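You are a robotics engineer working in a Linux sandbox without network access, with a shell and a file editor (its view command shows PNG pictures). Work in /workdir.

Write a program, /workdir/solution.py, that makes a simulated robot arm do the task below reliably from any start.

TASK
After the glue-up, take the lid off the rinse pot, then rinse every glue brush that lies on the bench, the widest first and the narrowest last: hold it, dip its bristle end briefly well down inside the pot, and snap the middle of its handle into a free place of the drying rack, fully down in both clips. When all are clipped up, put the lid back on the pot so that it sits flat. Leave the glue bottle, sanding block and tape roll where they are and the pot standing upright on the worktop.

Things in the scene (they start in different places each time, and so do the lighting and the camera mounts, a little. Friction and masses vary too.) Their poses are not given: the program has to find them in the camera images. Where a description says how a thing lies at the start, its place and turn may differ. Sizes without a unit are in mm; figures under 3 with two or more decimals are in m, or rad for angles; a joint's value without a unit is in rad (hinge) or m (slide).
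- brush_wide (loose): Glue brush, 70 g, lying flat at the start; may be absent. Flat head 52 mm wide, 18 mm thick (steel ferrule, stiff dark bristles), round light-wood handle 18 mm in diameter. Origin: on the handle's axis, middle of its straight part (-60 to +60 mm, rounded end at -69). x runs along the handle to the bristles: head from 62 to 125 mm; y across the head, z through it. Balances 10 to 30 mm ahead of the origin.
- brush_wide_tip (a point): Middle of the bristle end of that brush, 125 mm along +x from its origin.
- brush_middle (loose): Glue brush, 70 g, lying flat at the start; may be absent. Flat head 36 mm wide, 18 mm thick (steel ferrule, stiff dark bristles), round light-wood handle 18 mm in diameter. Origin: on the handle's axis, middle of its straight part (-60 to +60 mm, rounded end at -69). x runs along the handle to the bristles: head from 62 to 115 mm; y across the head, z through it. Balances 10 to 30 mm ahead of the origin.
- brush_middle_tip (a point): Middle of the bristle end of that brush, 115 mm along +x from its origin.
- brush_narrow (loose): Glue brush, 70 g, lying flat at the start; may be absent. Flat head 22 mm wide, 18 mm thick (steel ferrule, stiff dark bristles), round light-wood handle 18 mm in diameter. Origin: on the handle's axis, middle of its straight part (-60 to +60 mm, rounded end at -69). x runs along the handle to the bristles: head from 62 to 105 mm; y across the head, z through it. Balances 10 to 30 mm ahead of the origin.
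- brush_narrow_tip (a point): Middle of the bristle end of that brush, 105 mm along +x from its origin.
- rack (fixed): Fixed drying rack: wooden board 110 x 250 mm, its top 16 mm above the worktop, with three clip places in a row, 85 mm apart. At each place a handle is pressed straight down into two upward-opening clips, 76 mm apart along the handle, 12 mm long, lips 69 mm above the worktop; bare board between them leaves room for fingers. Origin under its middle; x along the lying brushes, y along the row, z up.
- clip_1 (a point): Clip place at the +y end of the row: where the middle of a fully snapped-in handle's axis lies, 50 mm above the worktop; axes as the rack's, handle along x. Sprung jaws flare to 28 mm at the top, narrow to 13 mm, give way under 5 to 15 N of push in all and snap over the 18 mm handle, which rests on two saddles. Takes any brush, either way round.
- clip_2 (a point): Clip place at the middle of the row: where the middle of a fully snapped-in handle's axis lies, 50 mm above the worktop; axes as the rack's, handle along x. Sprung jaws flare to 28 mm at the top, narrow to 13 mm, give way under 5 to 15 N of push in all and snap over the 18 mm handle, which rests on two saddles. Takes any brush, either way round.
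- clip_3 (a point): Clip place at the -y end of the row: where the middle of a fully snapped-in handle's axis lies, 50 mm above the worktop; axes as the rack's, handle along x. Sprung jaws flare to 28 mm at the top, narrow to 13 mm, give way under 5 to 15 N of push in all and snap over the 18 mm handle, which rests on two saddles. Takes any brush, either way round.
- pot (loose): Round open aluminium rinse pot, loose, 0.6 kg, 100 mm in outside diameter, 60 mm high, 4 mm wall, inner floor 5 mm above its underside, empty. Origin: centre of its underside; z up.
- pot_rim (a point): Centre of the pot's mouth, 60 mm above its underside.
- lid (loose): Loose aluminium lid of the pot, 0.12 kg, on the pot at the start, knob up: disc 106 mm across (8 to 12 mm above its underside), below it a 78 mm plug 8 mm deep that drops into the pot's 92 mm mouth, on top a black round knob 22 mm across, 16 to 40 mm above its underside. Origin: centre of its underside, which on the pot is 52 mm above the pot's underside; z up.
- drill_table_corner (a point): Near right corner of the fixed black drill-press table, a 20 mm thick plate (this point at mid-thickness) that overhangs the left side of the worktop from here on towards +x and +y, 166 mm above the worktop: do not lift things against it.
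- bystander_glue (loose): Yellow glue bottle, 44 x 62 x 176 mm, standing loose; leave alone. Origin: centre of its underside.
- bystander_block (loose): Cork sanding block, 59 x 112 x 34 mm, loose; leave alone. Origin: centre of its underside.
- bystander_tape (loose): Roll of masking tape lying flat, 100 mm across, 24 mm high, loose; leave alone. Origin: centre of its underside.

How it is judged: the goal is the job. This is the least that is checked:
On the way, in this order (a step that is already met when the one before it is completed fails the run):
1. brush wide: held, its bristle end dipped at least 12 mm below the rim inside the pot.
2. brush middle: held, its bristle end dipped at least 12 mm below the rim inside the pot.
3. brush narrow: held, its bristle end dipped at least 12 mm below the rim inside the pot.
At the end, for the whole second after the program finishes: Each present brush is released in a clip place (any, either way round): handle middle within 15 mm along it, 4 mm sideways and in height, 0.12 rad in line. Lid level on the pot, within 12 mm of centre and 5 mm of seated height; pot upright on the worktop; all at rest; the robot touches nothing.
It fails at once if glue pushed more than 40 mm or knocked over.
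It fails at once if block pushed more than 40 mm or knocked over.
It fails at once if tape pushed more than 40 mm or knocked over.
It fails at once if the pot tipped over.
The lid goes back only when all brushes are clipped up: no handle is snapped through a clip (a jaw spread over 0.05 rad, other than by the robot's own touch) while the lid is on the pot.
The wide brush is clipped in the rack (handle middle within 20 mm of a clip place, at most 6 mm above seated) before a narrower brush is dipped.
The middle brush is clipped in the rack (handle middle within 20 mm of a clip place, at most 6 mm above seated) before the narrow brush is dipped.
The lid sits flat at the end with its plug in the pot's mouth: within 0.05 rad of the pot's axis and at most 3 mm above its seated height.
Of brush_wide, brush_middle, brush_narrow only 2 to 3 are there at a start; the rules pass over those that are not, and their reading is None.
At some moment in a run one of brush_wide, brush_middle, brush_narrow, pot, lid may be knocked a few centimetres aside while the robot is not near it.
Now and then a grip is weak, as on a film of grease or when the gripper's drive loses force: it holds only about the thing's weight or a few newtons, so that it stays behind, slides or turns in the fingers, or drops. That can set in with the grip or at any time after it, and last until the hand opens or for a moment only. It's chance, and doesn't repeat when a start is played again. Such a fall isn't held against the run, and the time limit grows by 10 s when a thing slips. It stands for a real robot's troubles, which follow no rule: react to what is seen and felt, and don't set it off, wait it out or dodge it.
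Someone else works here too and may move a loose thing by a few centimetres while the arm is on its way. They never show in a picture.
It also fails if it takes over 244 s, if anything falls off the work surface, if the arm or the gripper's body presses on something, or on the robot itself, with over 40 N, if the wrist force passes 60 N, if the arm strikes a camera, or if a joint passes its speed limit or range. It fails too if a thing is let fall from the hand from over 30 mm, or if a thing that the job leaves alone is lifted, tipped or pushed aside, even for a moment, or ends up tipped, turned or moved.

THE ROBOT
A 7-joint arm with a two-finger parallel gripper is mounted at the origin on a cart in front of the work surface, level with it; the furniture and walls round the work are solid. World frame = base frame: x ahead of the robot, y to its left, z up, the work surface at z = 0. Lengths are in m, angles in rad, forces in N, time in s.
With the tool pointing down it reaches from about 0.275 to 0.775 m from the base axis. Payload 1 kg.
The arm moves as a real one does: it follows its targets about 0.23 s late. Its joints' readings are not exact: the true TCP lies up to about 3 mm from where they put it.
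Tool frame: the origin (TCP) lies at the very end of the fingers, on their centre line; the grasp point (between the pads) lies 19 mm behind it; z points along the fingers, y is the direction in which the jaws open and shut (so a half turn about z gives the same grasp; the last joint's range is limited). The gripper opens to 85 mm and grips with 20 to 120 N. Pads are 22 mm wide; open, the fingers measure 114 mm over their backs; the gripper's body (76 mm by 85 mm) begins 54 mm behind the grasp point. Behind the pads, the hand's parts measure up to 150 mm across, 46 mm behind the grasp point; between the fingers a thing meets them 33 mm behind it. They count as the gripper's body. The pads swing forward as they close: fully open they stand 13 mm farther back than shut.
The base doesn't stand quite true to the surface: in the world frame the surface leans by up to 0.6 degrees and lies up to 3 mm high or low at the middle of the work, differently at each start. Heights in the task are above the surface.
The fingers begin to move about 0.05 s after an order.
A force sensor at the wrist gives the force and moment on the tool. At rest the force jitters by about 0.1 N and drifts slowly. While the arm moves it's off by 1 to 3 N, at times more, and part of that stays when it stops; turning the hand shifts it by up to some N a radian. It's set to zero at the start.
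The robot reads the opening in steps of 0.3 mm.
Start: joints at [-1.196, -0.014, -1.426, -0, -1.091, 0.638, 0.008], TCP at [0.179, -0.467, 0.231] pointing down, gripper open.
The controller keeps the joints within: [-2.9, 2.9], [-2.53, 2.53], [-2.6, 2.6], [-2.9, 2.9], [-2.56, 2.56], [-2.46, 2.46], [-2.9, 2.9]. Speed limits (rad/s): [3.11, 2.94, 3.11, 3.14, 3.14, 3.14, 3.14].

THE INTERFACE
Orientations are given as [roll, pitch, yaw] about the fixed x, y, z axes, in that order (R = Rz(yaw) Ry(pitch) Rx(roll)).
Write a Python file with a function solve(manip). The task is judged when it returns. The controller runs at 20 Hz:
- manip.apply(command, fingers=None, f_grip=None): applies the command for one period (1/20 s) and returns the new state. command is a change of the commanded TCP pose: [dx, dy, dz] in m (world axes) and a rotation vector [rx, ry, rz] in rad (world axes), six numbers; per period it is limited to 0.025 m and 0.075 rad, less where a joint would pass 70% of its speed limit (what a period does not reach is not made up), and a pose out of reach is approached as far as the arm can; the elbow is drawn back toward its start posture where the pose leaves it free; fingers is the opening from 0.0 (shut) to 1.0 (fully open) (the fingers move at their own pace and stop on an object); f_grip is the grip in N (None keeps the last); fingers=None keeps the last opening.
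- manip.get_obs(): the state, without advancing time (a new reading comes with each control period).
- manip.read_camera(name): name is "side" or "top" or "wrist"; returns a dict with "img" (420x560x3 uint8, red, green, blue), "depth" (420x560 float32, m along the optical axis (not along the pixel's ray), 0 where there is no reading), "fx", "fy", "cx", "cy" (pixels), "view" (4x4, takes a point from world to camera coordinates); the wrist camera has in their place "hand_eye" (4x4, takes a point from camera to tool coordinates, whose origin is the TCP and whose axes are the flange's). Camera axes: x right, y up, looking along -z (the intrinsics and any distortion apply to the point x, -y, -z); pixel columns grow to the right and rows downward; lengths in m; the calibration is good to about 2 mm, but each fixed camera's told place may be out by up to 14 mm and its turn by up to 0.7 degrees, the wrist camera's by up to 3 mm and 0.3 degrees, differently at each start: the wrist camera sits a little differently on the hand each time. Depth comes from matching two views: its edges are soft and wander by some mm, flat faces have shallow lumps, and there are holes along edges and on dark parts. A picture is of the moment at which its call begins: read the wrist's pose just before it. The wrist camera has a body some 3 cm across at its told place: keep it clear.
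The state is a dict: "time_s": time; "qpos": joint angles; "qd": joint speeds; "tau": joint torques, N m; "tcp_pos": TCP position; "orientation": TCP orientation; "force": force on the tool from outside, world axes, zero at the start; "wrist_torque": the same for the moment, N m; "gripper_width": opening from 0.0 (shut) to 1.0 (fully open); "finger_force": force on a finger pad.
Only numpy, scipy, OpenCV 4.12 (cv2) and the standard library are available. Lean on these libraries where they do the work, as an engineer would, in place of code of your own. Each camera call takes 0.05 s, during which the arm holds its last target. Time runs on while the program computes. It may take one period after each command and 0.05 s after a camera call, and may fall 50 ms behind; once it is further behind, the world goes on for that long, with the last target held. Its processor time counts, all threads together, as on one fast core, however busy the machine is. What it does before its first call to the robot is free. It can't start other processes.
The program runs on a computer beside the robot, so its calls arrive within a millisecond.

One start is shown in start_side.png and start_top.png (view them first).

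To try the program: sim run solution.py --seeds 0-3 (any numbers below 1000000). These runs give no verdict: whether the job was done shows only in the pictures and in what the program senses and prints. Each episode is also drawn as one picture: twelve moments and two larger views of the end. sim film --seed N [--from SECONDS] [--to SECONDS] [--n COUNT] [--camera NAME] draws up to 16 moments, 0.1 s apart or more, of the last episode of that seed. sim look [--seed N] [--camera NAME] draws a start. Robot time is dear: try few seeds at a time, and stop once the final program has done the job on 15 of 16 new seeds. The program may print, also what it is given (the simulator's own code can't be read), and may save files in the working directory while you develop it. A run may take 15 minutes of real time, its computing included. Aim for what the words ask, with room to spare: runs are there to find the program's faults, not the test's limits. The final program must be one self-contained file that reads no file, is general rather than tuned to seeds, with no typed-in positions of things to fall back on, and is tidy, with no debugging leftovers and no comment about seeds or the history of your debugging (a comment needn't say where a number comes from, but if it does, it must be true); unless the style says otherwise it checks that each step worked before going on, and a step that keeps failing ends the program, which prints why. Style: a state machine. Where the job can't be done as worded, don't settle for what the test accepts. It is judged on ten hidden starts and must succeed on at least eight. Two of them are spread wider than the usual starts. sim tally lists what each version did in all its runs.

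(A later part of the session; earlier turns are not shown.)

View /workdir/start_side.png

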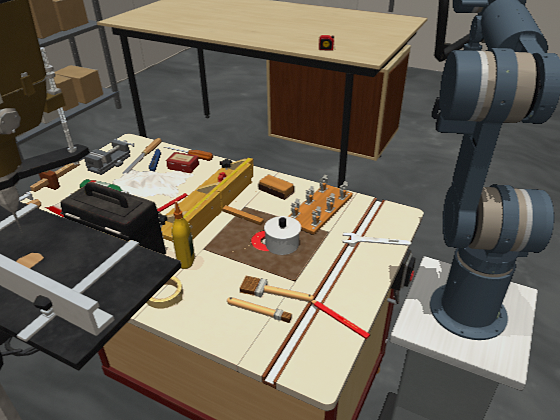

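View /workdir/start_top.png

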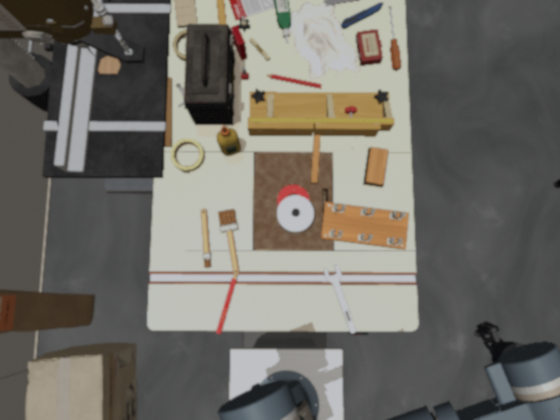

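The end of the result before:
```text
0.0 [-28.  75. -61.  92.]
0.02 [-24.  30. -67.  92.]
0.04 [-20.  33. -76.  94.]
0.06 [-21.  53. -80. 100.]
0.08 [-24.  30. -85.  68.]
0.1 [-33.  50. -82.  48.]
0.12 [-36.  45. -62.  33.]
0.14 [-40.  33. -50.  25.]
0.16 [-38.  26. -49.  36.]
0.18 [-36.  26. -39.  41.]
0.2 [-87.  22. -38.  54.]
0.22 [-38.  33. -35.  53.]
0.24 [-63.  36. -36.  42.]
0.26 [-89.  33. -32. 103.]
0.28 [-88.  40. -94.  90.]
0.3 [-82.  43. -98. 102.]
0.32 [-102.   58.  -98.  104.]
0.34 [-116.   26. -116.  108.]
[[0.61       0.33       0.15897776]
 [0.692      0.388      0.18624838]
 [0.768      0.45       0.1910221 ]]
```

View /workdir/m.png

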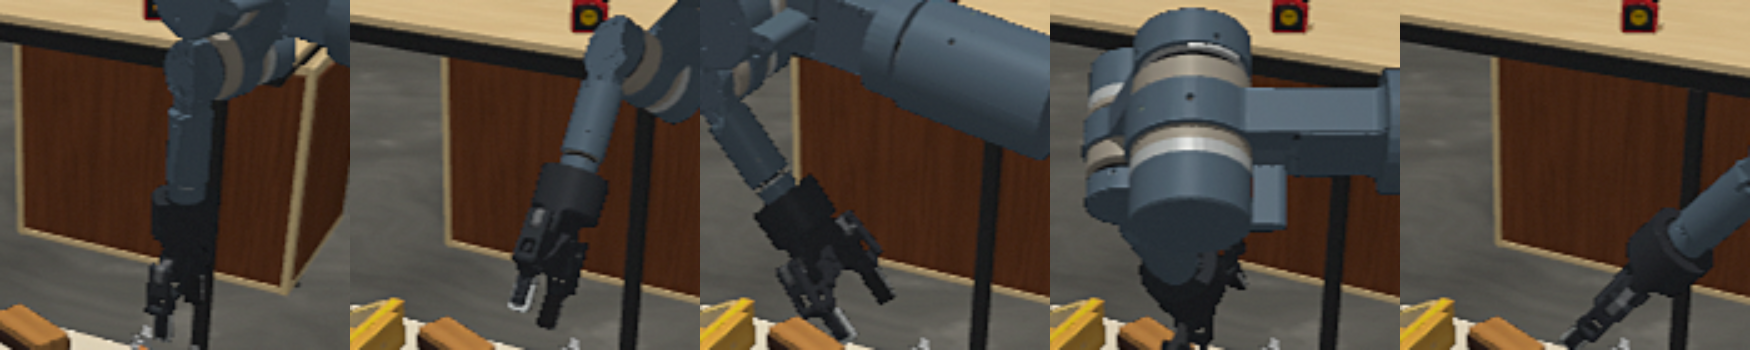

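```bash
cd /workdir; python3 - <<'E'
s=open('p1.py').read()
s=s.replace('''        if brush.match > 0.45 and brush.origin[2] > 0.0055:
''','''        if brush.match > 0.45 and brush.origin[2] > 0.0065 and has_ferrule(view, brush):
''')
s=s.replace('''def find_brushes(view):''','''def has_ferrule(view, brush):
    """Tells a brush from a strip of wood: steel stands at the end of the handle."""
    spots = brush.origin + box_points((HEAD_X + 0.003, HEAD_X + 0.015), (-0.005, 0.005), (HANDLE_R, HANDLE_R),
                                      CELL) @ axes_along(brush.axis).T
    cells = cell_of(spots)
    steel = (view.height[cells] > spots[:, 2] - 0.005) & ~view.wood[cells]
    return np.mean(steel | np.isnan(view.height[cells])) > 0.4


def find_brushes(view):''')
s=s.replace("np.mean(np.abs(fit.fun) > 0.5) < 0.25","np.mean(np.abs(fit.fun) > 0.5) < 0.15")
s=s.replace('''        ring = cells[(radius > 0.022) & (radius < 0.040)]
        if len(ring) < 300:''','''        around = (radius > 0.022) & (radius < 0.040)
        ring = cells[around]
        if len(ring) < 300 or wood[around].mean() > 0.6:''').replace('''    cells = view.cells(~np.isnan(view.height))
    sizes''','''    seen = ~np.isnan(view.height)
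    cells, wood = view.cells(seen), view.wood[seen]
    sizes''')
open('p1.py','w').write(s)
E
cat > p2.py <<'E'


# ---------------------------------------------------------------- clearance

def hand_hull(opening, camera):
    """Tool-frame points on the outside of the fingers, gripper, wrist and camera."""
    half = opening / 2
    parts = [box_points((-0.011, 0.011), (side * half, side * (half + 0.015)), (-0.002, -0.026))
             for side in (-1, 1)]
    sections = [(0.014, half + 0.025, 0.040), (0.019, 0.045 + 0.6 * half, 0.053), (0.020, 0.064 + 0.26 * half, 0.065)]
    parts += [box_points((-x, x), (-y, y), (-z, -z), 0.022) for x, y, z in sections]
    rings = [(0.044, 0.073), (0.043, 0.105), (0.040, 0.135), (0.040, 0.16), (0.028, 0.19), (0.028, 0.225),
             (0.060, 0.265), (0.090, 0.31)]
    parts += [np.array([r * direction(a) - z * UP for a in np.arange(14) * np.pi / 7]) for r, z in rings]
    parts.append(camera + box_points(*[(-0.019, 0.019)] * 3, 0.02))
    return np.vstack(parts)


def placed(points, poses):
    """Tool-frame points in the world, one set for each pose."""
    poses = np.atleast_2d(poses)
    return points @ hand_rotation(poses).as_matrix().transpose(0, 2, 1) + poses[:, None, :3]


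class Bench:
    """What stands where on the bench, taken as solid columns and kept up to date."""

    LEVELS = np.array([0.005, 0.011, 0.02, 0.028, 0.038, 0.05, 0.065, 0.08, 0.1, 0.125, 0.15, 0.17, 0.2, 0.25])

    def __init__(self, views):
        self.map = HeightMap.merged(views)
        self.tall = np.max([np.where(v.height > 0.115, v.height, 0) for v in views], 0)
        self.fields = None

    def update(self, view):
        seen = ~np.isnan(view.height)
        self.map.height[seen] = view.height[seen]
        self.fields = None

    def cut(self, region, height):
        self.map.height[region] = np.fmin(self.map.height[region], height)
        self.fields = None

    def obstacles(self, ignore=False):
        """For each level, the sideways distance to whatever is higher (negative inside it)."""
        height = np.maximum(np.where(ignore, 0, np.nan_to_num(self.map.height)), self.tall)
        height = cv2.medianBlur(cv2.morphologyEx(height.astype(np.float32), cv2.MORPH_CLOSE, disc(3)), 3)
        return np.array([distance_to(height > level) - np.minimum(distance_to(height <= level), 0.02)
                         for level in self.LEVELS])

    def gaps(self, points, headroom, fields=None):
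        """Sideways distance from each point to what rises to within the headroom below it."""
        if fields is None:
            fields = self.fields = self.obstacles() if self.fields is None else self.fields
        heights = points[..., 2] - points[..., :2] @ self.map.plane[:2] - self.map.plane[2] - headroom
        level = np.maximum(np.searchsorted(self.LEVELS, heights) - 1, 0)
        return fields[(level, *cell_of(points))]

    def crowding(self, points, margin, headroom=0.012, fields=None):
        """By how much each set of points falls short of the wanted margin."""
        return np.maximum(margin - self.gaps(points, headroom, fields), 0).max(-1)

    def free_spot(self, outline, near):
        """The roomiest bare place within reach for an outline, preferably close; also its cost."""
        seen = ~np.isnan(self.map.height)
        height = cv2.medianBlur(np.nan_to_num(self.map.height), 5)
        unknown = ~morph(seen, cv2.MORPH_CLOSE, 7)
        demands = [(np.abs(height) > 0.0035, 0.012, 12.0), (height > 0.012, 0.07, 8.0), (height > 0.012, 0.02, 50.0),
                   (unknown, 0.04, 8.0), (unknown, 0.012, 50.0), (self.tall > 0, 0.11, 5.0)]
        penalty = sum(weight * np.maximum(room - distance_to(mask), 0) for mask, room, weight in demands)
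        spots = GRID_XY[::3, ::3].reshape(-1, 2)
        spots = spots[(length(spots) > REACH[0]) & (length(spots) < REACH[1] - 0.04)]
        along = penalty[cell_of(spots[:, None] + outline[:, :2])]
        cost = along.max(1) + along.mean(1) + 0.5 * length(spots - near[:2])
        return self.map.world(spots[cost.argmin()]), cost.min()


# ---------------------------------------------------------------- motion

def ease(t):
    return (1 - np.cos(np.pi * np.clip(t, 0, 1))) / 2


def trajectory(waypoints, speed=0.38):
    """A pose for each control period; consecutive legs overlap, which rounds the corners."""
    legs, start, end = [], 0.0, DT
    for step in np.diff(waypoints, axis=0):
        distance, angle = length(step[:3]), length(step[3:])
        duration = max(np.pi / 2 * np.hypot(distance / speed, angle / 1.35),
                       np.sqrt(3.5 * distance), np.sqrt(0.7 * angle))
        if duration > 1e-3:
            start = end - 0.4 * min(duration, legs[-1][2]) if legs else 0.0
            legs.append((step, start, duration))
            end = start + duration
    t = np.arange(1, np.ceil(end / DT) + 1)[:, None] * DT
    return waypoints[0] + 0 * t + sum(step * ease((t - start) / duration) for step, start, duration in legs)


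class Arm:
    """Guarded moves of the hand."""

    def __init__(self, manip):
        self.manip = manip
        self.state = manip.get_obs()
        self.pose = np.r_[self.position, self.state["orientation"][2], 0.0]
        self.opening = STROKE
        self.gripping = False
        self.resync()

    @property
    def position(self):
        return np.array(self.state["tcp_pos"])

    @property
    def rotation(self):
        return Rotation.from_euler("xyz", self.state["orientation"])

    @property
    def force(self):
        return np.array(self.state["force"])

    @property
    def width(self):
        return self.state["gripper_width"] * STROKE

    @property
    def dropped(self):
        return self.gripping and self.width < 0.011

    def resync(self):
        self.sent = self.position, self.rotation

    def step(self, pose, grip=None):
        rotation = hand_rotation(pose)
        command = np.r_[pose[:3] - self.sent[0], (rotation * self.sent[1].inv()).as_rotvec()]
        command /= max(1.0, length(command[:3]) / 0.024, length(command[3:]) / 0.073)
        self.sent = self.sent[0] + command[:3], Rotation.from_rotvec(command[3:]) * self.sent[1]
        self.pose = pose
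        self.state = self.manip.apply(command, self.opening / STROKE, grip)

    def wait(self, seconds):
        """Hold still; returns the mean force meanwhile."""
        forces = []
        for _ in range(round(seconds / DT)):
            self.step(self.pose)
            forces.append(self.force)
        return np.mean(forces, 0)

    def settle(self):
        """Wait for the arm to arrive, making up what the controller cut off."""
        for _ in range(3):
            self.wait(0.2)
            for _ in range(20):
                if np.abs(self.state["qd"]).max() < 0.015:
                    break
                self.step(self.pose)
            if (length(self.position - self.pose[:3]) < 0.004
                    and (hand_rotation(self.pose) * self.rotation.inv()).magnitude() < 0.015):
                return
            self.wait(0.2)
            self.resync()
        raise StepFailed("the arm does not reach its target")

    def follow(self, poses, limit=12.0):
        """Run along the poses; on an unexpected force go back the way we came."""
        usual, trail = self.force, [self.pose]
        for pose in list(poses) + [poses[-1]] * 2:
            self.step(pose)
            trail.append(pose)
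            if length(self.force - usual) > limit:
                for back in trail[-6:-16:-2] + [trail[max(len(trail) - 16, 0)]]:
                    self.step(back)
                self.wait(0.4)
                raise StepFailed("bumped into something")
            if self.dropped:
                self.wait(0.4)
                raise StepFailed("it slipped out of the fingers")
            usual += 0.12 * (self.force - usual)
        self.settle()

    def line(self, pose, speed=0.3, limit=12.0):
        self.follow(trajectory([self.pose, pose], speed), limit)

    def lower(self, z, speed, rest, limit):
        """Creep down to z. On meeting the force limit, unload at once and return the height reached.

        The arm is stiff, so the hand also gives way to sideways forces.
        """
        overrun = 0
        while overrun < 5:
            push = self.force - rest
            if push[2] > limit:
                reached = self.position[2]
                self.step(np.r_[self.pose[:2], reached + 0.002, self.pose[3:]])
                self.step(np.r_[self.pose[:2], reached, self.pose[3:]])
                self.wait(0.15)
                return reached
            if self.dropped:
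                raise StepFailed("it slipped out of the fingers")
            pose = self.pose.copy()
            pose[:2] += np.clip(2e-5 * (push[:2] - np.clip(push[:2], -3, 3)), -2e-4, 2e-4)
            pose[2] = max(z, pose[2] - speed * DT)
            overrun += pose[2] <= z
            self.step(pose)
        return None

    def grip(self, force):
        """Shut the fingers; returns the width at which they stop."""
        self.opening, widths = 0.0, []
        while len(widths) < 6 or (abs(widths[-1] - widths[-4]) > 0.0004 and len(widths) < 40):
            self.step(self.pose, force)
            widths.append(self.width)
        self.gripping = True
        return self.width

    def release(self, opening):
        self.opening, self.gripping = opening, False
        for _ in range(30):
            self.step(self.pose)
            if abs(self.width - opening) < 0.002:
                break


# ---------------------------------------------------------------- the job

# Hand poses (x, y, tilt) from which the camera covers the reachable part of the bench.
SURVEY_POSES = [(0.44, -0.2, -0.33), (0.52, -0.02, -0.45), (0.54, 0.2, -0.5), (0.37, 0.2, -0.33), (0.34, -0.04, -0.2)]
SURVEY_Z = 0.31
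BRUSH_GRIP, LID_GRIP, LOOSE_GRIP = 80.0, 50.0, 20.0
GRASP_X = 0.010        # towards the brush's balance point, yet between the clips
FINGER_GAP = 0.0025    # between the fingertips and what a thing lies on
APPROACH = 0.065
DIP_TILT, DIP_DEPTH = 1.0, 0.035
MAX_FAILURES = 4
TIME_LIMIT = 244.0


class Job:
    """Each state is a method that does one step, checks it, and returns the next state."""

    def __init__(self, manip):
        self.manip, self.arm = manip, Arm(manip)
        self.camera = np.asarray(manip.read_camera("wrist")["hand_eye"])[:3, 3]
        self.camera_shift = np.zeros(3)
        self.calibrated = False
        self.bench = self.rack = self.lid = self.pot = self.shot = self.view = None
        self.loose = {}       # kind: the brush as last seen, for those still to be clipped up
        self.clipped = {}     # kind: clip place
        self.rinsed = set()
        self.held = None      # the brush or lid in the fingers, in the tool frame
        self.pot_open = False
        self.kind = self.place = None

    def run(self):
        state, failures = self.survey, {}
        while state is not None:
            if self.arm.state["time_s"] > TIME_LIMIT:
                print(f"Stopped before {state.__name__}: out of time.")
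                return
            try:
                state = state()
            except StepFailed as error:
                print(f"{self.arm.state['time_s']:.1f} s, {state.__name__}: {error}")
                step = state.__name__, self.kind
                failures[step] = failures.get(step, 0) + 1
                if failures[step] > MAX_FAILURES:
                    print(f"Stopped: {state.__name__} keeps failing ({error}).")
                    return
                state = self.recover
        print(f"Done: rinsed and clipped up {', '.join(self.clipped)}; the lid is back on the pot.")

    # ------------------------------------------------------------ getting about

    def hull(self):
        hand = hand_hull(max(self.arm.opening, self.arm.width), self.camera)
        return hand if self.held is None else np.vstack([hand, self.held.hull()])

    def travel(self, goal):
        """Take the lowest, straightest way that keeps hand and load clear of everything."""
        start, hull, options = self.arm.pose, self.hull(), []
        for pull, z in product((0.0, 0.07), (0.0, 0.115, 0.16, 0.23, 0.30)):
            a, b = (raised(pose, max(z - pose[2], 0)) for pose in (start, goal))
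            middle = (a + b) / 2
            reach = length(middle[:2])
            middle[:2] *= max(reach - pull, REACH[0]) / reach
            via = [middle] if pull or reach < REACH[0] - 0.02 else []
            poses = trajectory([start, a, *via, b, goal])
            crowding = self.bench.crowding(placed(hull, poses), 0.025, 0.025)
            cost = np.sum(crowding ** 2) + 1e-3 * (z + pull)
            options.append((cost, poses))
            if not crowding.any():
                break
        self.arm.follow(min(options, key=lambda option: option[0])[1])

    def snap(self):
        self.shot = Shot(self.manip.get_obs(), self.manip.read_camera("wrist"), self.camera_shift)
        return self.shot

    def look(self):
        self.view = HeightMap.from_shot(self.snap(), self.bench.map.plane, self.held is not None)
        self.bench.update(self.view)
        return self.view

    def look_at(self, point, yaw, height=0.2, tilt=-0.25):
        """Bring the camera over a point, at about this yaw unless something is in the way."""
        hull, options = self.hull(), []
        for swing, pull, lift in product((0.0, 0.8, -0.8, 1.6, -1.6, np.pi), (0.0, 0.04), (0.0, 0.06)):
            pose = hand_pose(point - pull * direction(heading(point)), yaw + swing, tilt, self.camera)
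            pose[:2] *= np.clip(length(pose[:2]), REACH[0] - 0.02, REACH[1]) / length(pose[:2])
            pose[2] = self.bench.map.world(point, height + lift)[2]
            reachable = wrist_yaw(pose[3], pose, 2.6)
            if reachable is not None:
                pose[3] = reachable
                sight = np.linspace(placed(self.camera[None], pose)[0, 0], point, 12)
                sight = sight[sight[:, 2] > 0.125]
                cost = (60 * self.bench.crowding(placed(hull, pose)[0], 0.025, 0.02)
                        + 20 * self.bench.crowding(sight, 0.035, 0.0) + 0.3 * abs(swing) + 4 * (pull + lift))
                options.append((cost, pose))
        self.travel(min(options, key=lambda option: option[0])[1])
        return self.look()

    def choose_grasp(self, thing, candidates):
        """The best of (cost, point, yaw, tilt, opening), given the room round the thing."""
        fields, options = self.bench.obstacles(thing.footprint()), []
        hulls = {opening: hand_hull(opening, self.camera) for opening in {c[4] for c in candidates}}
        for cost, point, yaw, tilt, opening in candidates:
            yaw = wrist_yaw(yaw, point, 2.7 - abs(tilt))
            if yaw is not None:
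                pose, hull = np.r_[point, yaw, tilt], hulls[opening]
                gaps = self.bench.gaps(placed(hull, pose)[0], 0.004, fields)
                wanted = np.interp(-hull[:, 2], (0.03, 0.1), (0.007, 0.018))
                cost += 600 * np.maximum(wanted - gaps, 0).max() + 0.15 * abs(yaw - self.arm.pose[3])
                options.append((cost, gaps.min(), pose, opening))
        _, gap, pose, opening = min(options, key=lambda option: option[0])
        return pose, opening, gap > 0

    def pick(self, thing, pose, opening, force, size):
        """Come in along the fingers, make sure the thing has not moved, grip it and lift it."""
        before, above = self.view, hand_pose(pose[:3], pose[3], pose[4], APPROACH * UP)
        self.arm.opening = opening
        self.travel(above)
        if before.differs(self.look(), thing.footprint(0.0)):
            raise StepFailed("it was moved")
        self.arm.line(pose, 0.1, 6.0)
        width = self.arm.grip(force)
        if not size - 0.004 < width < size + 0.004:
            self.arm.release(min(max(opening, width + 0.01), STROKE))
            self.arm.line(above)
            raise StepFailed(f"the fingers shut to {width * 1000:.0f} mm")
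        to_tool = self.arm.rotation.inv()
        self.held = replace(thing, origin=to_tool.apply(thing.origin - self.arm.position) * [1, 0, 1],
                            axis=unit(to_tool.apply(thing.axis) * [1, 0, 1]))
        self.arm.line(above, 0.15, 25.0)

    def measure_held(self):
        """Look at what is in the fingers; returns whether it has stayed as it was."""
        before = self.held
        now = lid_in_hand(self.snap()) if isinstance(before, Lid) else brush_in_hand(self.snap(), before)
        if now is None:
            return False
        self.held = now
        return length(now.origin - before.origin) < 0.007 and length(now.axis - before.axis) < 0.1

    def check_held(self):
        if not self.measure_held():
            raise StepFailed("it has shifted in the fingers")

    def let_go(self, opening):
        self.arm.release(opening)
        self.held = None
        self.arm.line(raised(self.arm.pose, 0.05))

    # ------------------------------------------------------------ keeping track of things

    def locate_lid(self):
        self.look_at(self.lid.origin, self.arm.pose[3] / 2, 0.17 + self.lid.origin[2] / 2)
        lid = find_lid(self.view, self.shot)
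        if lid is not None:
            self.lid = lid
        return lid

    def locate_pot(self, yaw, height):
        for lift in (0.0, 0.1):
            pot = find_pot(self.look_at(self.pot, yaw, height + lift, 0.0))
            if pot is not None and length(pot - self.pot) > 0.015:
                self.pot = pot
                pot = find_pot(self.look_at(pot, yaw, height, 0.0))
            self.check_held()
            if pot is not None:
                self.pot = pot
                return
        raise StepFailed("the open pot is not in view")

    def in_place(self, brush, place, seated):
        """Whether a brush lies in a clip place: fully down, or anywhere in its jaws."""
        limits = (0.013, 0.004, 0.003, 0.05) if seated else (0.012, 0.007, 0.03, 0.35)
        return np.all(np.abs(self.rack.offset(brush, place)) < limits)

    def note_brushes(self, brushes):
        """Take in sightings; returns the kinds seen. Only a brush that lies flat shows its width
        for sure: any other is taken for the one being worked on."""
        brushes = [b for b in brushes
                   if not any(self.in_place(b, place, seated=False) for place in self.clipped.values())]
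        seen = {}
        for brush in brushes:
            if brush.flat and brush.match > 0.65 and brush.kind not in self.clipped:
                seen.setdefault(brush.kind, brush)
        if self.kind in self.loose and self.kind not in seen:
            others = [b for kind, b in {**self.loose, **seen}.items() if kind != self.kind]
            for brush in brushes:
                if all(length(brush.origin - other.origin) > 0.015 for other in others):
                    seen.setdefault(self.kind, replace(brush, kind=self.kind))
        self.loose.update(seen)
        return set(seen)

    def plan_brush_grasp(self, brush):
        candidates = []
        for way in (1, -1):
            yaw, slope = heading(way * brush.axis), -np.arcsin(way * brush.axis[2])
            square = 0.0 if brush.flat else np.clip(slope, -0.6, 0.6)
            later = self.plan_clip(Brush(brush.kind, np.array([-way * GRASP_X, 0, -0.007]), np.array([way, 0, 0.0])))[0]
            for x, lean, opening in product((GRASP_X, -0.005, 0.028, 0.044, -0.025, -0.045),
                                            (0.0, 0.25, -0.25, 0.45, -0.45), (0.044, 0.029)):
                tilt = np.clip(square + lean, -0.6, 0.6)
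                point = hand_pose(brush.point(x), yaw, tilt, -0.011 * UP)[:3]
                point[2] = max(point[2], self.view.world(point, FINGER_GAP + 0.011 * abs(np.sin(tilt)))[2])
                regrip = lean != 0 or abs(x) > GRASP_X
                cost = later + 3 * regrip + 2 * abs(lean) + 25 * abs(x - GRASP_X) + 30 * (0.044 - opening)
                candidates.append((cost, point, yaw, tilt, opening))
        return self.choose_grasp(brush, candidates)

    def plan_clip(self, held):
        """The free place and way round that leave most room: (cost, place, seated hand pose)."""
        hull, options = np.vstack([held.head(), held.point(TAIL_X)]), []
        hand = hand_hull(0.034, self.camera)
        hull = np.vstack([hull, hand[hand[:, 2] < -0.06]])
        for place, flip in product(set(range(len(CLIP_YS))) - set(self.clipped.values()), (0.0, np.pi)):
            seat = self.rack.seat(place)
            yaw = wrist_yaw(self.rack.yaw + flip, seat)
            if yaw is not None:
                pose = hand_pose(seat, yaw, self.levelling_tilt(held), held.origin * [0.8, 1, 1])
                cost = 200 * self.bench.crowding(placed(hull, pose)[0], 0.015, 0.008)
                options.append((cost + 0.2 * abs(yaw) - length(seat - self.pot), place, pose))
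        return min(options, key=lambda option: option[0])

    @staticmethod
    def levelling_tilt(held):
        """The hand's tilt at which the held thing is level."""
        x, _, z = held.axis
        return np.arctan2(-x, -z) if isinstance(held, Lid) else -np.arctan(z / x)

    # ------------------------------------------------------------ states

    def survey(self):
        """Map the bench and find the rack, the lid and the brushes."""
        self.arm.opening = STROKE
        shots = []
        for x, y, tilt in SURVEY_POSES:
            pose = np.array([x, y, SURVEY_Z, 0.0, tilt])
            if self.bench is None:
                self.arm.line(pose, 0.38)
            else:
                self.travel(pose)
            shots.append(self.snap())
        views = [HeightMap.from_shot(shot) for shot in shots]
        if self.calibrated:
            self.view = HeightMap.merged(views)
            self.bench.update(self.view)
        else:
            self.bench = Bench(views)
            self.view = self.bench.map
            self.rack = find_rack(self.view)
            if self.rack is None:
                raise StepFailed("no rack found")
        lids = [(length(lid.origin[:2] - view.eye[:2]), lid)
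                for view, lid in zip(views, map(find_lid, views, shots)) if lid is not None]
        if lids:
            self.lid = min(lids, key=lambda option: option[0])[1]
        elif self.lid is None or not self.pot_open or not self.loose:
            raise StepFailed("no lid found knob up")
        pot = find_pot(self.view) if self.calibrated else self.view.world(self.lid.origin)
        self.pot = self.pot if pot is None else pot
        seen = self.note_brushes(find_brushes(self.view))
        for view in views:
            if len(seen) + len(self.clipped) < len(BRUSHES):
                seen |= self.note_brushes([b for b in find_brushes(view) if all(
                    length(b.origin - self.loose[kind].origin) > 0.03 for kind in seen)])
        if set(self.loose) - seen or len(seen) + len(self.clipped) < 2:
            raise StepFailed("a brush is missing")
        return self.decide

    def calibrate(self):
        """Find where the camera really sits on the hand, and with that the rack's exact pose:
        sideways from two looks at the rack, in height by touching its board."""
        sightings = []
        for swing in (-1.5, 0.0):
            rack = find_rack(self.look_at(self.rack.origin, self.rack.yaw + swing), self.rack)
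            if rack is None:
                raise StepFailed("the rack is not in view")
            sightings.append((rack, self.shot.rotation))
        (first, first_turn), (rack, last_turn) = sightings
        self.arm.opening = 0.0
        board = self.view.world((rack.seat(0) + rack.seat(1)) / 2, BOARD_H)
        self.travel(hand_pose(board + 0.09 * UP, rack.yaw))
        self.arm.line(hand_pose(board + 0.008 * UP, rack.yaw), 0.15, 6.0)
        touched = self.arm.lower(board[2] - 0.009, 0.004, self.arm.wait(0.15), 2.5)
        self.arm.line(hand_pose(board + 0.09 * UP, rack.yaw), limit=30.0)
        if touched is None:
            raise StepFailed("the rack's board was not felt")
        shift = np.linalg.solve(np.vstack([(last_turn - first_turn)[:2], last_turn[2]]),
                                np.r_[(first.origin - rack.origin)[:2], touched - board[2]])
        if length(shift) > 0.012:
            raise StepFailed("the looks at the rack disagree")
        self.camera_shift += shift
        self.rack = Rack(rack.origin + last_turn @ shift, rack.yaw)
        self.bench.map.plane[2] += touched - self.bench.map.world(board, BOARD_H)[2]
        self.calibrated = True
        return self.decide

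    def decide(self):
        if not self.calibrated:
            return self.calibrate
        self.kind = next((kind for kind in BRUSHES if kind in self.loose), None)
        return self.grasp_brush if self.kind and self.pot_open else self.grasp_lid

    def grasp_lid(self):
        self.arm.opening = 0.06
        lid = self.locate_lid()
        if lid is None:
            return self.survey
        slope, point = np.arccos(lid.axis[2]), lid.origin + (LID_TOP + 0.004) * lid.axis
        if slope < 0.07:
            angles = [(self.arm.pose[3] + swing, 0.0) for swing in np.arange(12) * np.pi / 6]
        else:
            angles = [(heading(lid.axis), slope), (heading(-lid.axis), -slope)]
        pose, opening, fits = self.choose_grasp(lid, [(0.0, point, yaw, tilt, 0.05) for yaw, tilt in angles])
        if not fits:
            raise StepFailed("no room for the hand at the lid")
        self.pick(lid, pose, opening, LID_GRIP, KNOB_D)
        self.bench.cut(lid.footprint(), POT_H if length((lid.origin - self.pot)[:2]) < 2 * LID_R else 0.0)
        self.check_held()
        return self.park_lid if self.loose else self.cover_pot

    def set_lid_down(self, point):
        """Lower the held lid until it bears; returns how far above the point that was."""
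        pose = hand_pose(point, self.arm.pose[3], np.clip(self.levelling_tilt(self.held), -0.5, 0.5), self.held.origin)
        self.travel(raised(pose, 0.05))
        self.arm.line(raised(pose, 0.012), 0.08, 6.0)
        rest = self.arm.wait(0.1)
        touched = self.arm.lower(pose[2] + 0.003, 0.008, rest, 3.0)
        if touched is None:
            touched = self.arm.lower(pose[2] - 0.004, 0.004, rest, 3.0)
        return self.arm.position[2] - pose[2] if touched is None else touched - pose[2]

    def park_lid(self):
        outline = np.array([r * direction(a) for r in (0.015, 0.035, LID_R - 0.005) for a in np.arange(16) * np.pi / 8])
        spot, _ = self.bench.free_spot(outline, self.pot)
        self.travel(hand_pose(spot + 0.09 * UP, heading(spot) + np.clip(self.arm.pose[3] - heading(spot), -1.5, 1.5)))
        self.lid = Lid(spot, UP)
        self.measure_held()
        if self.set_lid_down(spot) > 0.015:
            raise StepFailed("something is under the lid")
        self.let_go(0.05)
        self.look()
        self.pot_open = True
        return self.decide

    def grasp_brush(self):
        self.arm.opening = 0.06
        for _ in range(3):
            last = self.loose[self.kind]
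            view = self.look_at(last.point(0.025), self.plan_brush_grasp(last)[0][3], 0.2 if last.flat else 0.25)
            if self.kind not in self.note_brushes(find_brushes(view)):
                return self.survey
            brush = self.loose[self.kind]
            if length(brush.origin - last.origin) < 0.02:
                break
        if self.kind != next(kind for kind in BRUSHES if kind in self.loose):
            return self.decide
        pose, opening, fits = self.plan_brush_grasp(brush)
        if not fits:
            raise StepFailed("no room for the hand at the brush")
        self.pick(brush, pose, opening, BRUSH_GRIP, 2 * HANDLE_R)
        self.bench.cut(brush.footprint(), 0.0 if brush.flat else POT_H)
        self.check_held()
        square = abs(self.held.axis[2]) < 0.1 and abs(self.held.origin[0]) < 0.018
        if not square:
            return self.lay_brush_down
        return self.clip_brush if self.kind in self.rinsed else self.dip_brush

    def dip_brush(self):
        """Tilt the brush bristles down, with the hand leaning out sideways, and dip it."""
        way = np.sign(self.held.axis[0])
        self.locate_pot(heading(self.pot) - 1.3 + (np.pi if way < 0 else 0.0), 0.14)
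        upright, hull, options = self.arm.pose, hand_hull(2 * HANDLE_R, self.camera), []
        for side, swing in product((-1, 1), (1.3, 1.05, 1.6)):
            bearing = heading(self.pot) + side * swing
            tip = self.pot + (POT_H - DIP_DEPTH) * UP + 0.012 * direction(bearing)
            pose = hand_pose(tip, bearing if way > 0 else bearing - side * np.pi,
                             way * DIP_TILT + self.levelling_tilt(self.held), self.held.tip)
            cost = 200 * self.bench.crowding(placed(hull, pose)[0], 0.03) + abs(pose[3] - upright[3])
            options.append((cost, pose))
        dipped = min(options, key=lambda option: option[0])[1]
        above = raised(dipped, DIP_DEPTH + 0.035)
        self.travel(above)
        self.check_held()
        try:
            self.arm.line(dipped, 0.09, 5.0)
            self.check_held()
        finally:
            if not self.arm.dropped:
                self.arm.line(above, 0.15)
        self.travel(upright)
        pot = find_pot(self.look())
        if pot is None or length(pot - self.pot) > 0.015:
            raise StepFailed("the pot was not where the brush went down")
        self.rinsed.add(self.kind)
        self.check_held()
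        return self.clip_brush

    def snap_in(self, seated_z):
        """Push down through the jaws, then slowly on until the saddles are felt."""
        rest = self.arm.wait(0.1)
        if self.arm.lower(seated_z + 0.003, 0.014, rest, 28.0) is None:
            self.arm.lower(seated_z - 0.004, 0.004, rest, 14.0)

    def clip_brush(self):
        _, self.place, pose = self.plan_clip(self.held)
        self.travel(raised(pose, 0.07))
        self.look()
        self.check_held()
        _, self.place, pose = self.plan_clip(self.held)
        if length((pose - self.arm.pose)[[0, 1, 3]]) > 0.01:
            self.travel(raised(pose, 0.07))
        self.arm.line(raised(pose, 0.026), 0.1, 6.0)
        self.snap_in(pose[2])
        self.let_go(0.034)
        return self.check_clip

    def check_clip(self):
        """See that the brush is fully down, and that those before it still are."""
        brushes = find_brushes(self.look_at(self.rack.origin, self.rack.yaw, 0.23))
        self.clipped[self.kind] = self.place
        self.loose.pop(self.kind, None)
        for kind, place in list(self.clipped.items()):
            if not any(self.in_place(brush, place, seated=True) for brush in brushes):
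                del self.clipped[kind]
                self.kind, self.place = kind, place
                perched = [brush for brush in brushes if self.in_place(brush, place, seated=False)]
                self.loose[kind] = Brush(kind, perched[0].origin if perched else self.rack.seat(place),
                                         direction(self.rack.yaw))
                raise StepFailed(f"the {kind} brush is not down in its clips", self.press_brush if perched else None)
        return self.decide

    def press_brush(self):
        """Push a handle that rides in the jaws home with the shut fingertips."""
        self.arm.opening = 0.0
        pose = hand_pose(self.rack.seat(self.place) + HANDLE_R * UP, self.rack.yaw)
        self.travel(raised(pose, 0.06))
        self.arm.line(raised(pose, self.rack.offset(self.loose[self.kind], self.place)[2] + 0.008), 0.08, 6.0)
        self.snap_in(pose[2])
        self.arm.line(raised(pose, 0.06), limit=30.0)
        self.arm.opening = 0.06
        return self.check_clip

    def lay_brush_down(self):
        """Lay a badly held brush on a bare part of the bench, to take a fresh grip."""
        self.measure_held()
        way, options = np.sign(self.held.axis[0]), []
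        for yaw in np.arange(-3, 4) * np.pi / 6:
            outline = Brush(self.kind, np.zeros(3), way * direction(yaw)).hull()
            spot, cost = self.bench.free_spot(outline, self.arm.position)
            options.append((cost + 0.03 * abs(yaw - self.arm.pose[3]), spot, yaw))
        _, spot, yaw = min(options, key=lambda option: option[0])

        def lying():
            pose = hand_pose(spot, yaw, np.clip(self.levelling_tilt(self.held), -0.7, 0.7), self.held.origin)
            return raised(pose, spot[2] + 0.004 - placed(self.hull(), pose)[0, :, 2].min())

        self.travel(raised(lying(), 0.07))
        if not self.measure_held():
            self.arm.step(self.arm.pose, LOOSE_GRIP)
            pose = np.r_[self.arm.pose[:2], spot[2] + 0.013, self.arm.pose[3:]]
        else:
            pose = lying()
        self.arm.line(raised(pose, 0.006), 0.06, 8.0)
        self.arm.lower(pose[2], 0.008, self.arm.wait(0.1), 4.0)
        self.loose[self.kind] = Brush(self.kind, spot + HANDLE_R * UP, way * direction(yaw), flat=True)
        self.let_go(0.044)
        return self.decide

    def cover_pot(self):
        self.locate_pot(heading(self.pot), 0.17)
        self.lid = Lid(self.pot + LID_SEAT_H * UP, UP)
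        if self.set_lid_down(self.lid.origin) > 0.005:
            raise StepFailed("the lid bears before it is in the pot's mouth")
        self.let_go(0.05)
        self.pot_open = False
        return self.check_lid

    def check_lid(self):
        lid = self.locate_lid()
        if lid is None:
            raise StepFailed("the lid is not in view")
        rise = lid.origin[2] - self.view.world(lid.origin, LID_SEAT_H)[2]
        if abs(rise) > 0.002 or length(lid.axis[:2] + self.view.plane[:2]) > 0.035:
            raise StepFailed("the lid does not sit flat on the pot")
        return None

    def recover(self):
        """Get clear; put down whatever is still in the fingers, or go and look for it."""
        if self.arm.dropped or self.held is None:
            if self.held is not None:
                below = self.bench.map.world(self.arm.position)
                if isinstance(self.held, Lid):
                    self.lid = Lid(below, UP)
                else:
                    self.loose[self.kind] = Brush(self.kind, below, self.arm.rotation.apply(self.held.axis))
            self.held, self.arm.gripping = None, False
        if self.arm.pose[2] < 0.1:
            self.arm.line(raised(self.arm.pose, 0.05), 0.15, 30.0)
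        if self.held is not None:
            self.measure_held()
            return self.park_lid if isinstance(self.held, Lid) else self.lay_brush_down
        return self.decide if self.calibrated else self.survey


def solve(manip):
    Job(manip).run()
E
python3 - <<'E'
s=open('/workdir/p1.py').read()
s=s.replace("import dataclass","import dataclass, replace").replace('''the state machine tries to recover."""
''','''the remedy, if known, is the state to go on with."""

    def __init__(self, reason, remedy=None):
        super().__init__(reason)
        self.remedy = remedy
''')
s+=open('/workdir/p2.py').read().replace("state = self.recover","state = error.remedy or self.recover")
open('/workdir/solution.py','w').write(s)
E
rm p1.py p2.py; sed -i 's/from p1/from solution/' t1.py
cat > dbg_tail.py <<'E'

# ---- development harness
import pickle as _pk, functools as _ft
np.set_printoptions(suppress=True,precision=4,linewidth=170)
_S=[];_L=[]
def _w(cls,name,after):
    f=getattr(cls,name)
    @_ft.wraps(f)
    def g(self,*a,**k):
        r=f(self,*a,**k);after(self,r,a);return r
    setattr(cls,name,g)
_t=lambda j:'%.1f'%j.arm.state['time_s']
for _n in 'survey calibrate grasp_lid park_lid grasp_brush dip_brush clip_brush check_clip press_brush lay_brush_down cover_pot check_lid recover'.split():
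    _w(Job,_n,lambda j,r,a,n=_n:_L.append(f'{_t(j)} == {n} ok {j.kind}'))
_w(Job,'survey',lambda j,r,a:print('  ',[(b.kind,b.origin.round(3).tolist(),round(float(b.match),2)) for b in j.loose.values()]))
_w(Job,'calibrate',lambda j,r,a:_L.append(f'shift {j.camera_shift} {j.rack}'))
_w(Job,'measure_held',lambda j,r,a:_L.append(f"{_t(j)} held #{len(_S)-1} {r} {j.held.origin} {j.held.axis} ff {j.arm.state['finger_force']:.0f} w {j.arm.width:.4f} q {j.arm.state['qpos'].round(1)}"))
_w(Job,'choose_grasp',lambda j,r,a:_L.append(f'{_t(j)} grasp {r} {a[0]}'))
_w(Job,'locate_pot',lambda j,r,a:_L.append(f'{_t(j)} pot {j.pot}'))
_w(Job,'locate_lid',lambda j,r,a:_L.append(f'{_t(j)} lid #{len(_S)-1} {r} h {r and r.origin[2]-j.view.world(r.origin)[2]}'))
_w(Job,'set_lid_down',lambda j,r,a:_L.append(f'{_t(j)} lid down {r:.4f} at {a[0]}'))
_w(Job,'in_place',lambda j,r,a:abs(j.rack.offset(*a[:2])[1])<.03 and _L.append(f'   place {a[1]} #{len(_S)-1} {a[0].kind} {a[0].match:.2f} {j.rack.offset(*a[:2])} {r}'))
_F=[]
_lo=Arm.lower
def _lower(s,z,sp,rest,lim):
    n=len(_F);p=s.pose.copy();r=_lo(s,z,sp,rest,lim);F=np.array(_F[n:])-rest
    _L.append(f'   lower {r and round(r-z,4)} maxF {abs(F).max(0).round(1)} endF {F[-1].round(1)} dxy {(s.pose-p)[:2]}'+(f' Fz {F[::2,2].round().astype(int)}' if lim>10 else ''));return r
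Arm.lower=_lower
class _M:
    def __init__(s,m):s.m=m
    def get_obs(s):return s.m.get_obs()
    def apply(s,c,f,g):
        f,g=_inject(s.j,f,g)
        o=s.m.apply(c,f,g);_F.append(o['force']);s.q=np.maximum(getattr(s,'q',0),abs(o['qpos']));return o
    def read_camera(s,n):
        o=s.m.get_obs();c=s.m.read_camera(n);_S.append((n,o,c));return c
def _inject(j,f,g):return f,g
def solve(manip):
    m=_M(manip);m.j=Job(m)
    try:m.j.run()
    finally:
        i=int(_S[0][2]['img'].sum())%100000;print('id',i,'end',_t(m.j),'qmax',m.q.round(2))
        open(f'r/{i}.txt','w').write('\n'.join(_L)+'\n')
        _pk.dump(_S,open(f'r/{i}.pk','wb'))
E
mkdir -p r; cat > go.sh <<'E'
cat solution.py dbg_tail.py $2 > dbg.py; sim run dbg.py --seeds $1
E
python3 t1.py | grep "^\[" | cut -c1-260; time sh go.sh 0; cat r/*.txt
```

```text
[('middle', [508.8, 154.0, 15.7], -1.396, 0.92, 1), ('wide', [580.2, 237.6, 15.5], 2.275, 0.52, 1)] Rack(origin=array([ 0.5226, -0.2232,  0.0018]), yaw=np.float64(-0.22784410507281203)) 0.024449801445007323 0.1157386302947998 0.31862306594848633
[('wide', [614.6, 308.1, 11.3], 2.827, 0.88, 1), ('middle', [418.7, 247.9, 10.1], -0.175, 0.87, 1)] Rack(origin=array([ 0.5498, -0.2023, -0.0024]), yaw=np.float64(0.19276454163272988)) 0.025573205947875977 0.19496488571166992 0.283703088760376
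[('wide', [419.0, 328.9, 9.8], 0.191, 0.89, 1), ('middle', [524.9, 105.6, 9.0], 2.416, 0.77, 1)] Rack(origin=array([ 0.4912, -0.1301, -0.0026]), yaw=np.float64(0.008859997624352417)) 0.029550695419311525 0.19129467010498047 0.30182886123657227
[('narrow', [420.1, 169.1, 8.8], -0.013, 0.93, 1), ('wide', [502.9, 255.5, 9.1], 2.903, 0.88, 1), ('middle', [566.0, 321.3, 9.3], -0.818, 0.77, 1)] Rack(origin=array([ 0.5148, -0.1799, -0.0038]), yaw=np.float64(-0.15480137290595555)) 0.02538609504699707 0.2508
[('middle', [508.7, 155.0, 14.4], -1.399, 0.9, 1), ('wide', [580.8, 239.5, 15.3], 2.312, 0.78, 1)] Rack(origin=array([ 0.5222, -0.2218, -0.0005]), yaw=np.float64(-0.2137863116690586)) 0.024252573649088543 0.20200324058532715 0.31909799575805664
[('middle', [412.6, 242.3, 10.8], 0.103, 0.91, 1), ('wide', [400.2, 324.0, 10.8], 0.238, 0.89, 1)] Rack(origin=array([ 0.4905, -0.2286,  0.0009]), yaw=np.float64(0.06899249453981544)) 0.029578971862792968 0.18989062309265137 0.2911376953125
seed 0: stopped at 147.36 s: the program stopped with an error, or used up its computing time (147.36 s, 2.51 s of it while the program computed)
  peaks (forces smoothed over 0.04 s; joint_speed as a share of its limit): {'wrist_N': 25.82, 'joint_speed': 0.5}; upsets: ['brush_wide knocked at 55.6 s']
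  printed:
    Traceback (most recent call last):
      File "/workdir/dbg.py", line 1275, in solve
        _pk.dump(_S,open(f'r/{i}.pk','wb'))
        ~~~~~~~~^^^^^^^^^^^^^^^^^^^^^^^^^^^
    OSError: [Errno 27] File too large
       [('middle', [0.509, 0.156, 0.014], 0.9), ('wide', [0.58, 0.24, 0.015], 0.79)]
    48.6 s, dip_brush: it has shifted in the fingers
    61.5 s, grasp_brush: bumped into something
    Done: rinsed and clipped up wide, middle; the lid is back on the pot.
    id 42533 end 147.3 qmax [1.2  0.69 2.31 0.71 1.38 0.98 2.41]
seed 0 drawn, picture: /workdir/pics/film_15_0.png
1 run
8.6 == survey ok None
   lower 0.0075 maxF [1.2 1.3 6.2] endF [-0.9  1.   6.1] dxy [0. 0.]
21.5 == calibrate ok None
shift [0.0015 0.0012 0.002 ] Rack(origin=array([ 0.5241, -0.2243,  0.0009]), yaw=np.float64(-0.21443906006739963))
23.1 lid #8 Lid(origin=array([ 0.4451, -0.0114,  0.0536]), axis=array([ 0.0064, -0.0139,  0.9999])) h 0.051841937848715824
23.1 grasp (array([ 0.4452, -0.0116,  0.0696, -0.1072,  0.    ]), 0.05, np.True_) Lid(origin=array([ 0.4451, -0.0114,  0.0536]), axis=array([ 0.0064, -0.0139,  0.9999]))
27.3 held #10 True [-0.0006  0.0003  0.0172] [ 0.0096  0.0104 -0.9999] ff 49 w 0.0202 q [-0.  -0.1 -1.7  0.  -1.1  0.4  0.1]
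27.3 == grasp_lid ok wide
29.0 held #11 True [-0.0006  0.0003  0.0174] [ 0.0062  0.0116 -0.9999] ff 49 w 0.0202 q [ 0.1  0.5 -1.1  0.  -0.8  0.7  0.2]
   lower None maxF [0.6 0.3 0.4] endF [ 0.2  0.1 -0.3] dxy [0. 0.]
   lower 0.0012 maxF [0.6 0.8 3.5] endF [-0.  -0.5  3.3] dxy [0. 0.]
34.4 lid down -0.0028 at [0.658  0.042  0.0045]
35.5 == park_lid ok wide
35.5 grasp (array([0.5737, 0.2476, 0.0077, 2.3098, 0.    ]), 0.044, np.True_) Brush(kind='wide', origin=array([0.5804, 0.2402, 0.0153]), axis=array([-0.6736,  0.7391, -0.0049]), match=np.float64(0.7898119870540994), flat=np.True_)
39.4 grasp (array([0.5772, 0.2449, 0.0067, 2.3065, 0.    ]), 0.044, np.True_) Brush(kind='wide', origin=array([0.5839, 0.2375, 0.0131]), axis=array([-0.6711,  0.7413, -0.0001]), match=np.float64(0.7753911046626547), flat=np.True_)
43.8 held #15 True [-0.01    0.     -0.0045] [1.     0.     0.0078] ff 78 w 0.0148 q [ 0.4  0.4 -1.3  0.  -0.8  0.6 -1.9]
43.8 == grasp_brush ok wide
48.6 held #17 False [-0.0108  0.     -0.0036] [0.9834 0.     0.1815] ff 78 w 0.0145 q [ 0.2 -0.3 -1.8 -0.  -1.2  0.4  1.5]
48.6 held #18 True [-0.0108  0.     -0.0037] [0.9834 0.     0.1816] ff 78 w 0.0145 q [ 0.2 -0.3 -1.8 -0.  -1.2  0.4  1.5]
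48.6 == recover ok wide
48.6 held #19 True [-0.0108  0.     -0.0036] [0.9835 0.     0.1811] ff 78 w 0.0145 q [ 0.2 -0.3 -1.8 -0.  -1.2  0.4  1.5]
50.6 held #20 True [-0.0108  0.     -0.0036] [0.9835 0.     0.181 ] ff 78 w 0.0145 q [ 0.7  0.1 -1.7 -0.1 -1.   0.5  2.2]
   lower None maxF [0.4 0.4 0.9] endF [0.1 0.1 0.1] dxy [0. 0.]
54.7 == lay_brush_down ok wide
54.7 grasp (array([ 0.4   ,  0.23  ,  0.0069, -1.5708,  0.    ]), 0.044, np.True_) Brush(kind='wide', origin=array([0.4   , 0.24  , 0.0174]), axis=array([ 0., -1.,  0.]), match=1.0, flat=True)
56.0 grasp (array([ 0.3458,  0.2309,  0.0056, -0.915 ,  0.    ]), 0.044, np.True_) Brush(kind='wide', origin=array([0.3397, 0.2388, 0.0121]), axis=array([ 0.6098, -0.7926,  0.0011]), match=np.float64(0.7925190669859989), flat=np.True_)
57.5 grasp (array([ 0.3451,  0.2298,  0.0055, -0.9173,  0.    ]), 0.044, np.True_) Brush(kind='wide', origin=array([0.339 , 0.2378, 0.0121]), axis=array([ 0.608 , -0.7939,  0.0028]), match=np.float64(0.7873496177351922), flat=np.True_)
62.4 held #24 True [-0.009   0.     -0.0056] [0.9997 0.     0.0235] ff 78 w 0.0148 q [ 0.6 -0.2 -1.9 -0.  -1.1  0.3  1.5]
62.4 == recover ok wide
62.4 held #25 True [-0.009   0.     -0.0056] [0.9997 0.     0.0234] ff 78 w 0.0148 q [ 0.6 -0.2 -1.9 -0.  -1.1  0.3  1.5]
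64.6 held #26 True [-0.009   0.     -0.0057] [0.9997 0.     0.0239] ff 78 w 0.0148 q [ 0.6 -0.5 -2.1 -0.  -1.3  0.3  2.1]
   lower None maxF [0.5 0.4 0.5] endF [-0.3 -0.2 -0.1] dxy [0. 0.]
68.8 == lay_brush_down ok wide
68.8 grasp (array([ 0.268 ,  0.134 ,  0.0057, -1.5708,  0.    ]), 0.044, np.True_) Brush(kind='wide', origin=array([0.268 , 0.162 , 0.0167]), axis=array([ 0., -1.,  0.]), match=1.0, flat=True)
70.2 grasp (array([ 0.2678,  0.1352,  0.0069, -1.5619,  0.0591]), 0.044, np.True_) Brush(kind='wide', origin=array([0.2675, 0.1625, 0.0195]), axis=array([ 0.0089, -0.9982, -0.059 ]), match=np.float64(0.9209165884895265), flat=np.False_)
74.6 held #29 True [-0.026  0.    -0.01 ] [0.9997 0.     0.024 ] ff 78 w 0.0151 q [ 0.4 -0.6 -2.2  0.1 -1.3  0.2  1.9]
74.6 == grasp_brush ok wide
74.6 held #30 True [-0.026  0.    -0.01 ] [0.9997 0.     0.025 ] ff 78 w 0.0151 q [ 0.4 -0.6 -2.2  0.1 -1.3  0.2  1.9]
76.2 held #31 True [-0.026  0.    -0.01 ] [0.9997 0.     0.0248] ff 78 w 0.0151 q [ 0.5 -0.1 -1.8 -0.  -1.1  0.4  2.1]
   lower None maxF [0.5 0.5 0.5] endF [ 0.  -0.2  0.3] dxy [0. 0.]
80.4 == lay_brush_down ok wide
80.4 grasp (array([ 0.4   ,  0.224 ,  0.0063, -1.5708,  0.    ]), 0.044, np.True_) Brush(kind='wide', origin=array([0.4   , 0.234 , 0.0173]), axis=array([ 0., -1.,  0.]), match=1.0, flat=True)
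81.8 grasp (array([ 0.3992,  0.2259,  0.0057, -1.5779,  0.    ]), 0.044, np.True_) Brush(kind='wide', origin=array([0.3993, 0.2359, 0.0123]), axis=array([-0.0071, -1.    ,  0.0013]), match=np.float64(0.9362053700771308), flat=np.True_)
86.1 held #34 True [-0.009   0.     -0.0054] [0.9997 0.     0.0233] ff 78 w 0.0148 q [ 0.5 -0.  -1.8 -0.  -1.   0.4  2.1]
86.1 == grasp_brush ok wide
87.8 held #36 True [-0.009   0.     -0.0055] [0.9997 0.     0.0237] ff 78 w 0.0148 q [ 0.2 -0.3 -1.8 -0.  -1.2  0.4  1.5]
89.0 held #38 True [-0.009   0.     -0.0054] [0.9997 0.     0.0237] ff 78 w 0.0148 q [ 0.2 -0.3 -1.6 -0.  -1.2  0.6  1.5]
89.0 pot [ 0.4452 -0.0106  0.0018]
91.0 held #39 True [-0.009   0.     -0.0054] [0.9998 0.     0.0221] ff 78 w 0.0148 q [-0.5  0.3 -1.5  0.7 -1.2  0.9  0.9]
92.6 held #40 True [-0.009   0.     -0.0054] [0.9998 0.     0.0217] ff 78 w 0.0148 q [-0.5  0.4 -1.5  0.7 -1.1  0.8  0.8]
95.5 held #42 True [-0.009   0.     -0.0055] [0.9997 0.     0.0238] ff 78 w 0.0148 q [ 0.2 -0.3 -1.6  0.  -1.2  0.6  1.5]
95.5 == dip_brush ok wide
98.2 held #44 True [-0.009   0.     -0.0054] [0.9997 0.     0.0232] ff 78 w 0.0148 q [-0.5  0.3 -1.3  0.  -0.9  0.6 -0.3]
   lower None maxF [0.9 3.4 5.6] endF [ 0.2 -3.4  0.2] dxy [ 0. -0.] Fz [ 0  0  0  0  0  0  0 -1  0  1  2  3  5  6  4  4  2  1  0]
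   lower 0.0033 maxF [ 4.8  3.7 15.7] endF [-4.5 -0.1 15.7] dxy [-0.     -0.0001] Fz [ 0  0  0 -1 -1 -2 -1 -2 -2 -2 -2 -1  0  2  7  9 12 15 16 16]
104.3 == clip_brush ok wide
   place 2 #45 wide 0.73 [-0.0036  0.0005 -0.0012  0.003 ] True
105.7 == check_clip ok wide
105.7 grasp (array([ 0.5113,  0.1452,  0.009 , -1.4083,  0.    ]), 0.044, np.True_) Brush(kind='middle', origin=array([0.5097, 0.155 , 0.0119]), axis=array([ 0.1618, -0.9868,  0.0001]), match=np.float64(0.7829288886560453), flat=np.True_)
108.5 grasp (array([ 0.5136,  0.1425,  0.0051, -1.4027,  0.    ]), 0.044, np.True_) Brush(kind='middle', origin=array([0.5119, 0.1524, 0.0118]), axis=array([ 0.1673, -0.9859,  0.0013]), match=np.float64(0.9188266970533746), flat=np.True_)
112.8 held #48 True [-0.009   0.     -0.0057] [0.9997 0.     0.0246] ff 78 w 0.0148 q [ 0.3  0.2 -1.6 -0.  -0.9  0.5  1.7]
112.8 == grasp_brush ok middle
114.3 held #50 True [-0.009   0.     -0.0057] [0.9997 0.     0.0248] ff 78 w 0.0148 q [ 0.2 -0.3 -1.8 -0.  -1.2  0.4  1.5]
115.6 held #52 True [-0.009   0.     -0.0057] [0.9997 0.     0.0247] ff 78 w 0.0148 q [ 0.2 -0.3 -1.6 -0.  -1.2  0.6  1.5]
115.6 pot [ 0.4454 -0.0111  0.0018]
117.5 held #53 True [-0.009   0.     -0.0057] [0.9997 0.     0.0238] ff 78 w 0.0148 q [-0.6  0.3 -1.5  0.7 -1.2  0.9  0.9]
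119.1 held #54 True [-0.009   0.     -0.0056] [0.9997 0.     0.0233] ff 78 w 0.0148 q [-0.5  0.4 -1.5  0.7 -1.1  0.8  0.8]
122.1 held #56 True [-0.009   0.     -0.0057] [0.9997 0.     0.0249] ff 78 w 0.0148 q [ 0.2 -0.3 -1.6  0.  -1.2  0.6  1.5]
122.1 == dip_brush ok middle
124.4 held #58 True [-0.009   0.     -0.0057] [0.9997 0.     0.0255] ff 78 w 0.0148 q [-0.2  0.2 -1.4 -0.  -0.9  0.5 -0. ]
   lower None maxF [1.1 3.8 5.4] endF [ 0.2 -3.6 -1. ] dxy [ 0.     -0.0001] Fz [ 0  0 -1  0  0  0  0 -1  1  2  3  5  5  5  4  2  1  0 -1]
   lower 0.0042 maxF [ 5.9  4.3 15.8] endF [-5.7 -1.8 15.6] dxy [-0.0001 -0.0002] Fz [-1 -1 -1 -2 -2 -2 -2 -2 -2 -1  1  5  8 11 14 16 16 16]
130.3 == clip_brush ok middle
   place 2 #59 wide 0.74 [-0.0032  0.0005 -0.0013  0.0043] True
   place 0 #59 middle 0.72 [-0.002  -0.0012  0.0013  0.0006] True
131.6 == check_clip ok middle
133.5 lid #60 Lid(origin=array([0.6581, 0.0427, 0.0019]), axis=array([ 0.0022, -0.0156,  0.9999])) h -0.0001956914901916104
133.5 grasp (array([ 0.6581,  0.0425,  0.0179, -0.1072,  0.    ]), 0.05, np.True_) Lid(origin=array([0.6581, 0.0427, 0.0019]), axis=array([ 0.0022, -0.0156,  0.9999]))
137.8 held #62 True [-0.0002  0.0002  0.0175] [ 0.0014  0.0101 -0.9999] ff 49 w 0.0202 q [ 0.1  0.5 -1.1  0.  -0.8  0.7  0.2]
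137.8 == grasp_lid ok None
139.7 held #64 True [-0.0001  0.0004  0.0174] [ 0.0011  0.0095 -1.    ] ff 49 w 0.0202 q [-0.1 -0.4 -1.9  0.  -1.3  0.4 -0. ]
139.7 pot [ 0.444  -0.0127  0.0019]
   lower None maxF [0.7 0.6 0.4] endF [ 0.1  0.3 -0. ] dxy [0. 0.]
   lower 0.0037 maxF [0.8 0.6 3.7] endF [-0.2 -0.4  3.3] dxy [0. 0.]
145.0 lid down -0.0003 at [ 0.444  -0.0127  0.0539]
146.1 == cover_pot ok None
147.3 lid #65 Lid(origin=array([ 0.4442, -0.012 ,  0.0537]), axis=array([ 0.0061, -0.0151,  0.9999])) h 0.051865225772487734
147.3 == check_lid ok None

real	3m26.311s
user	0m0.030s
sys	0m0.014s
```

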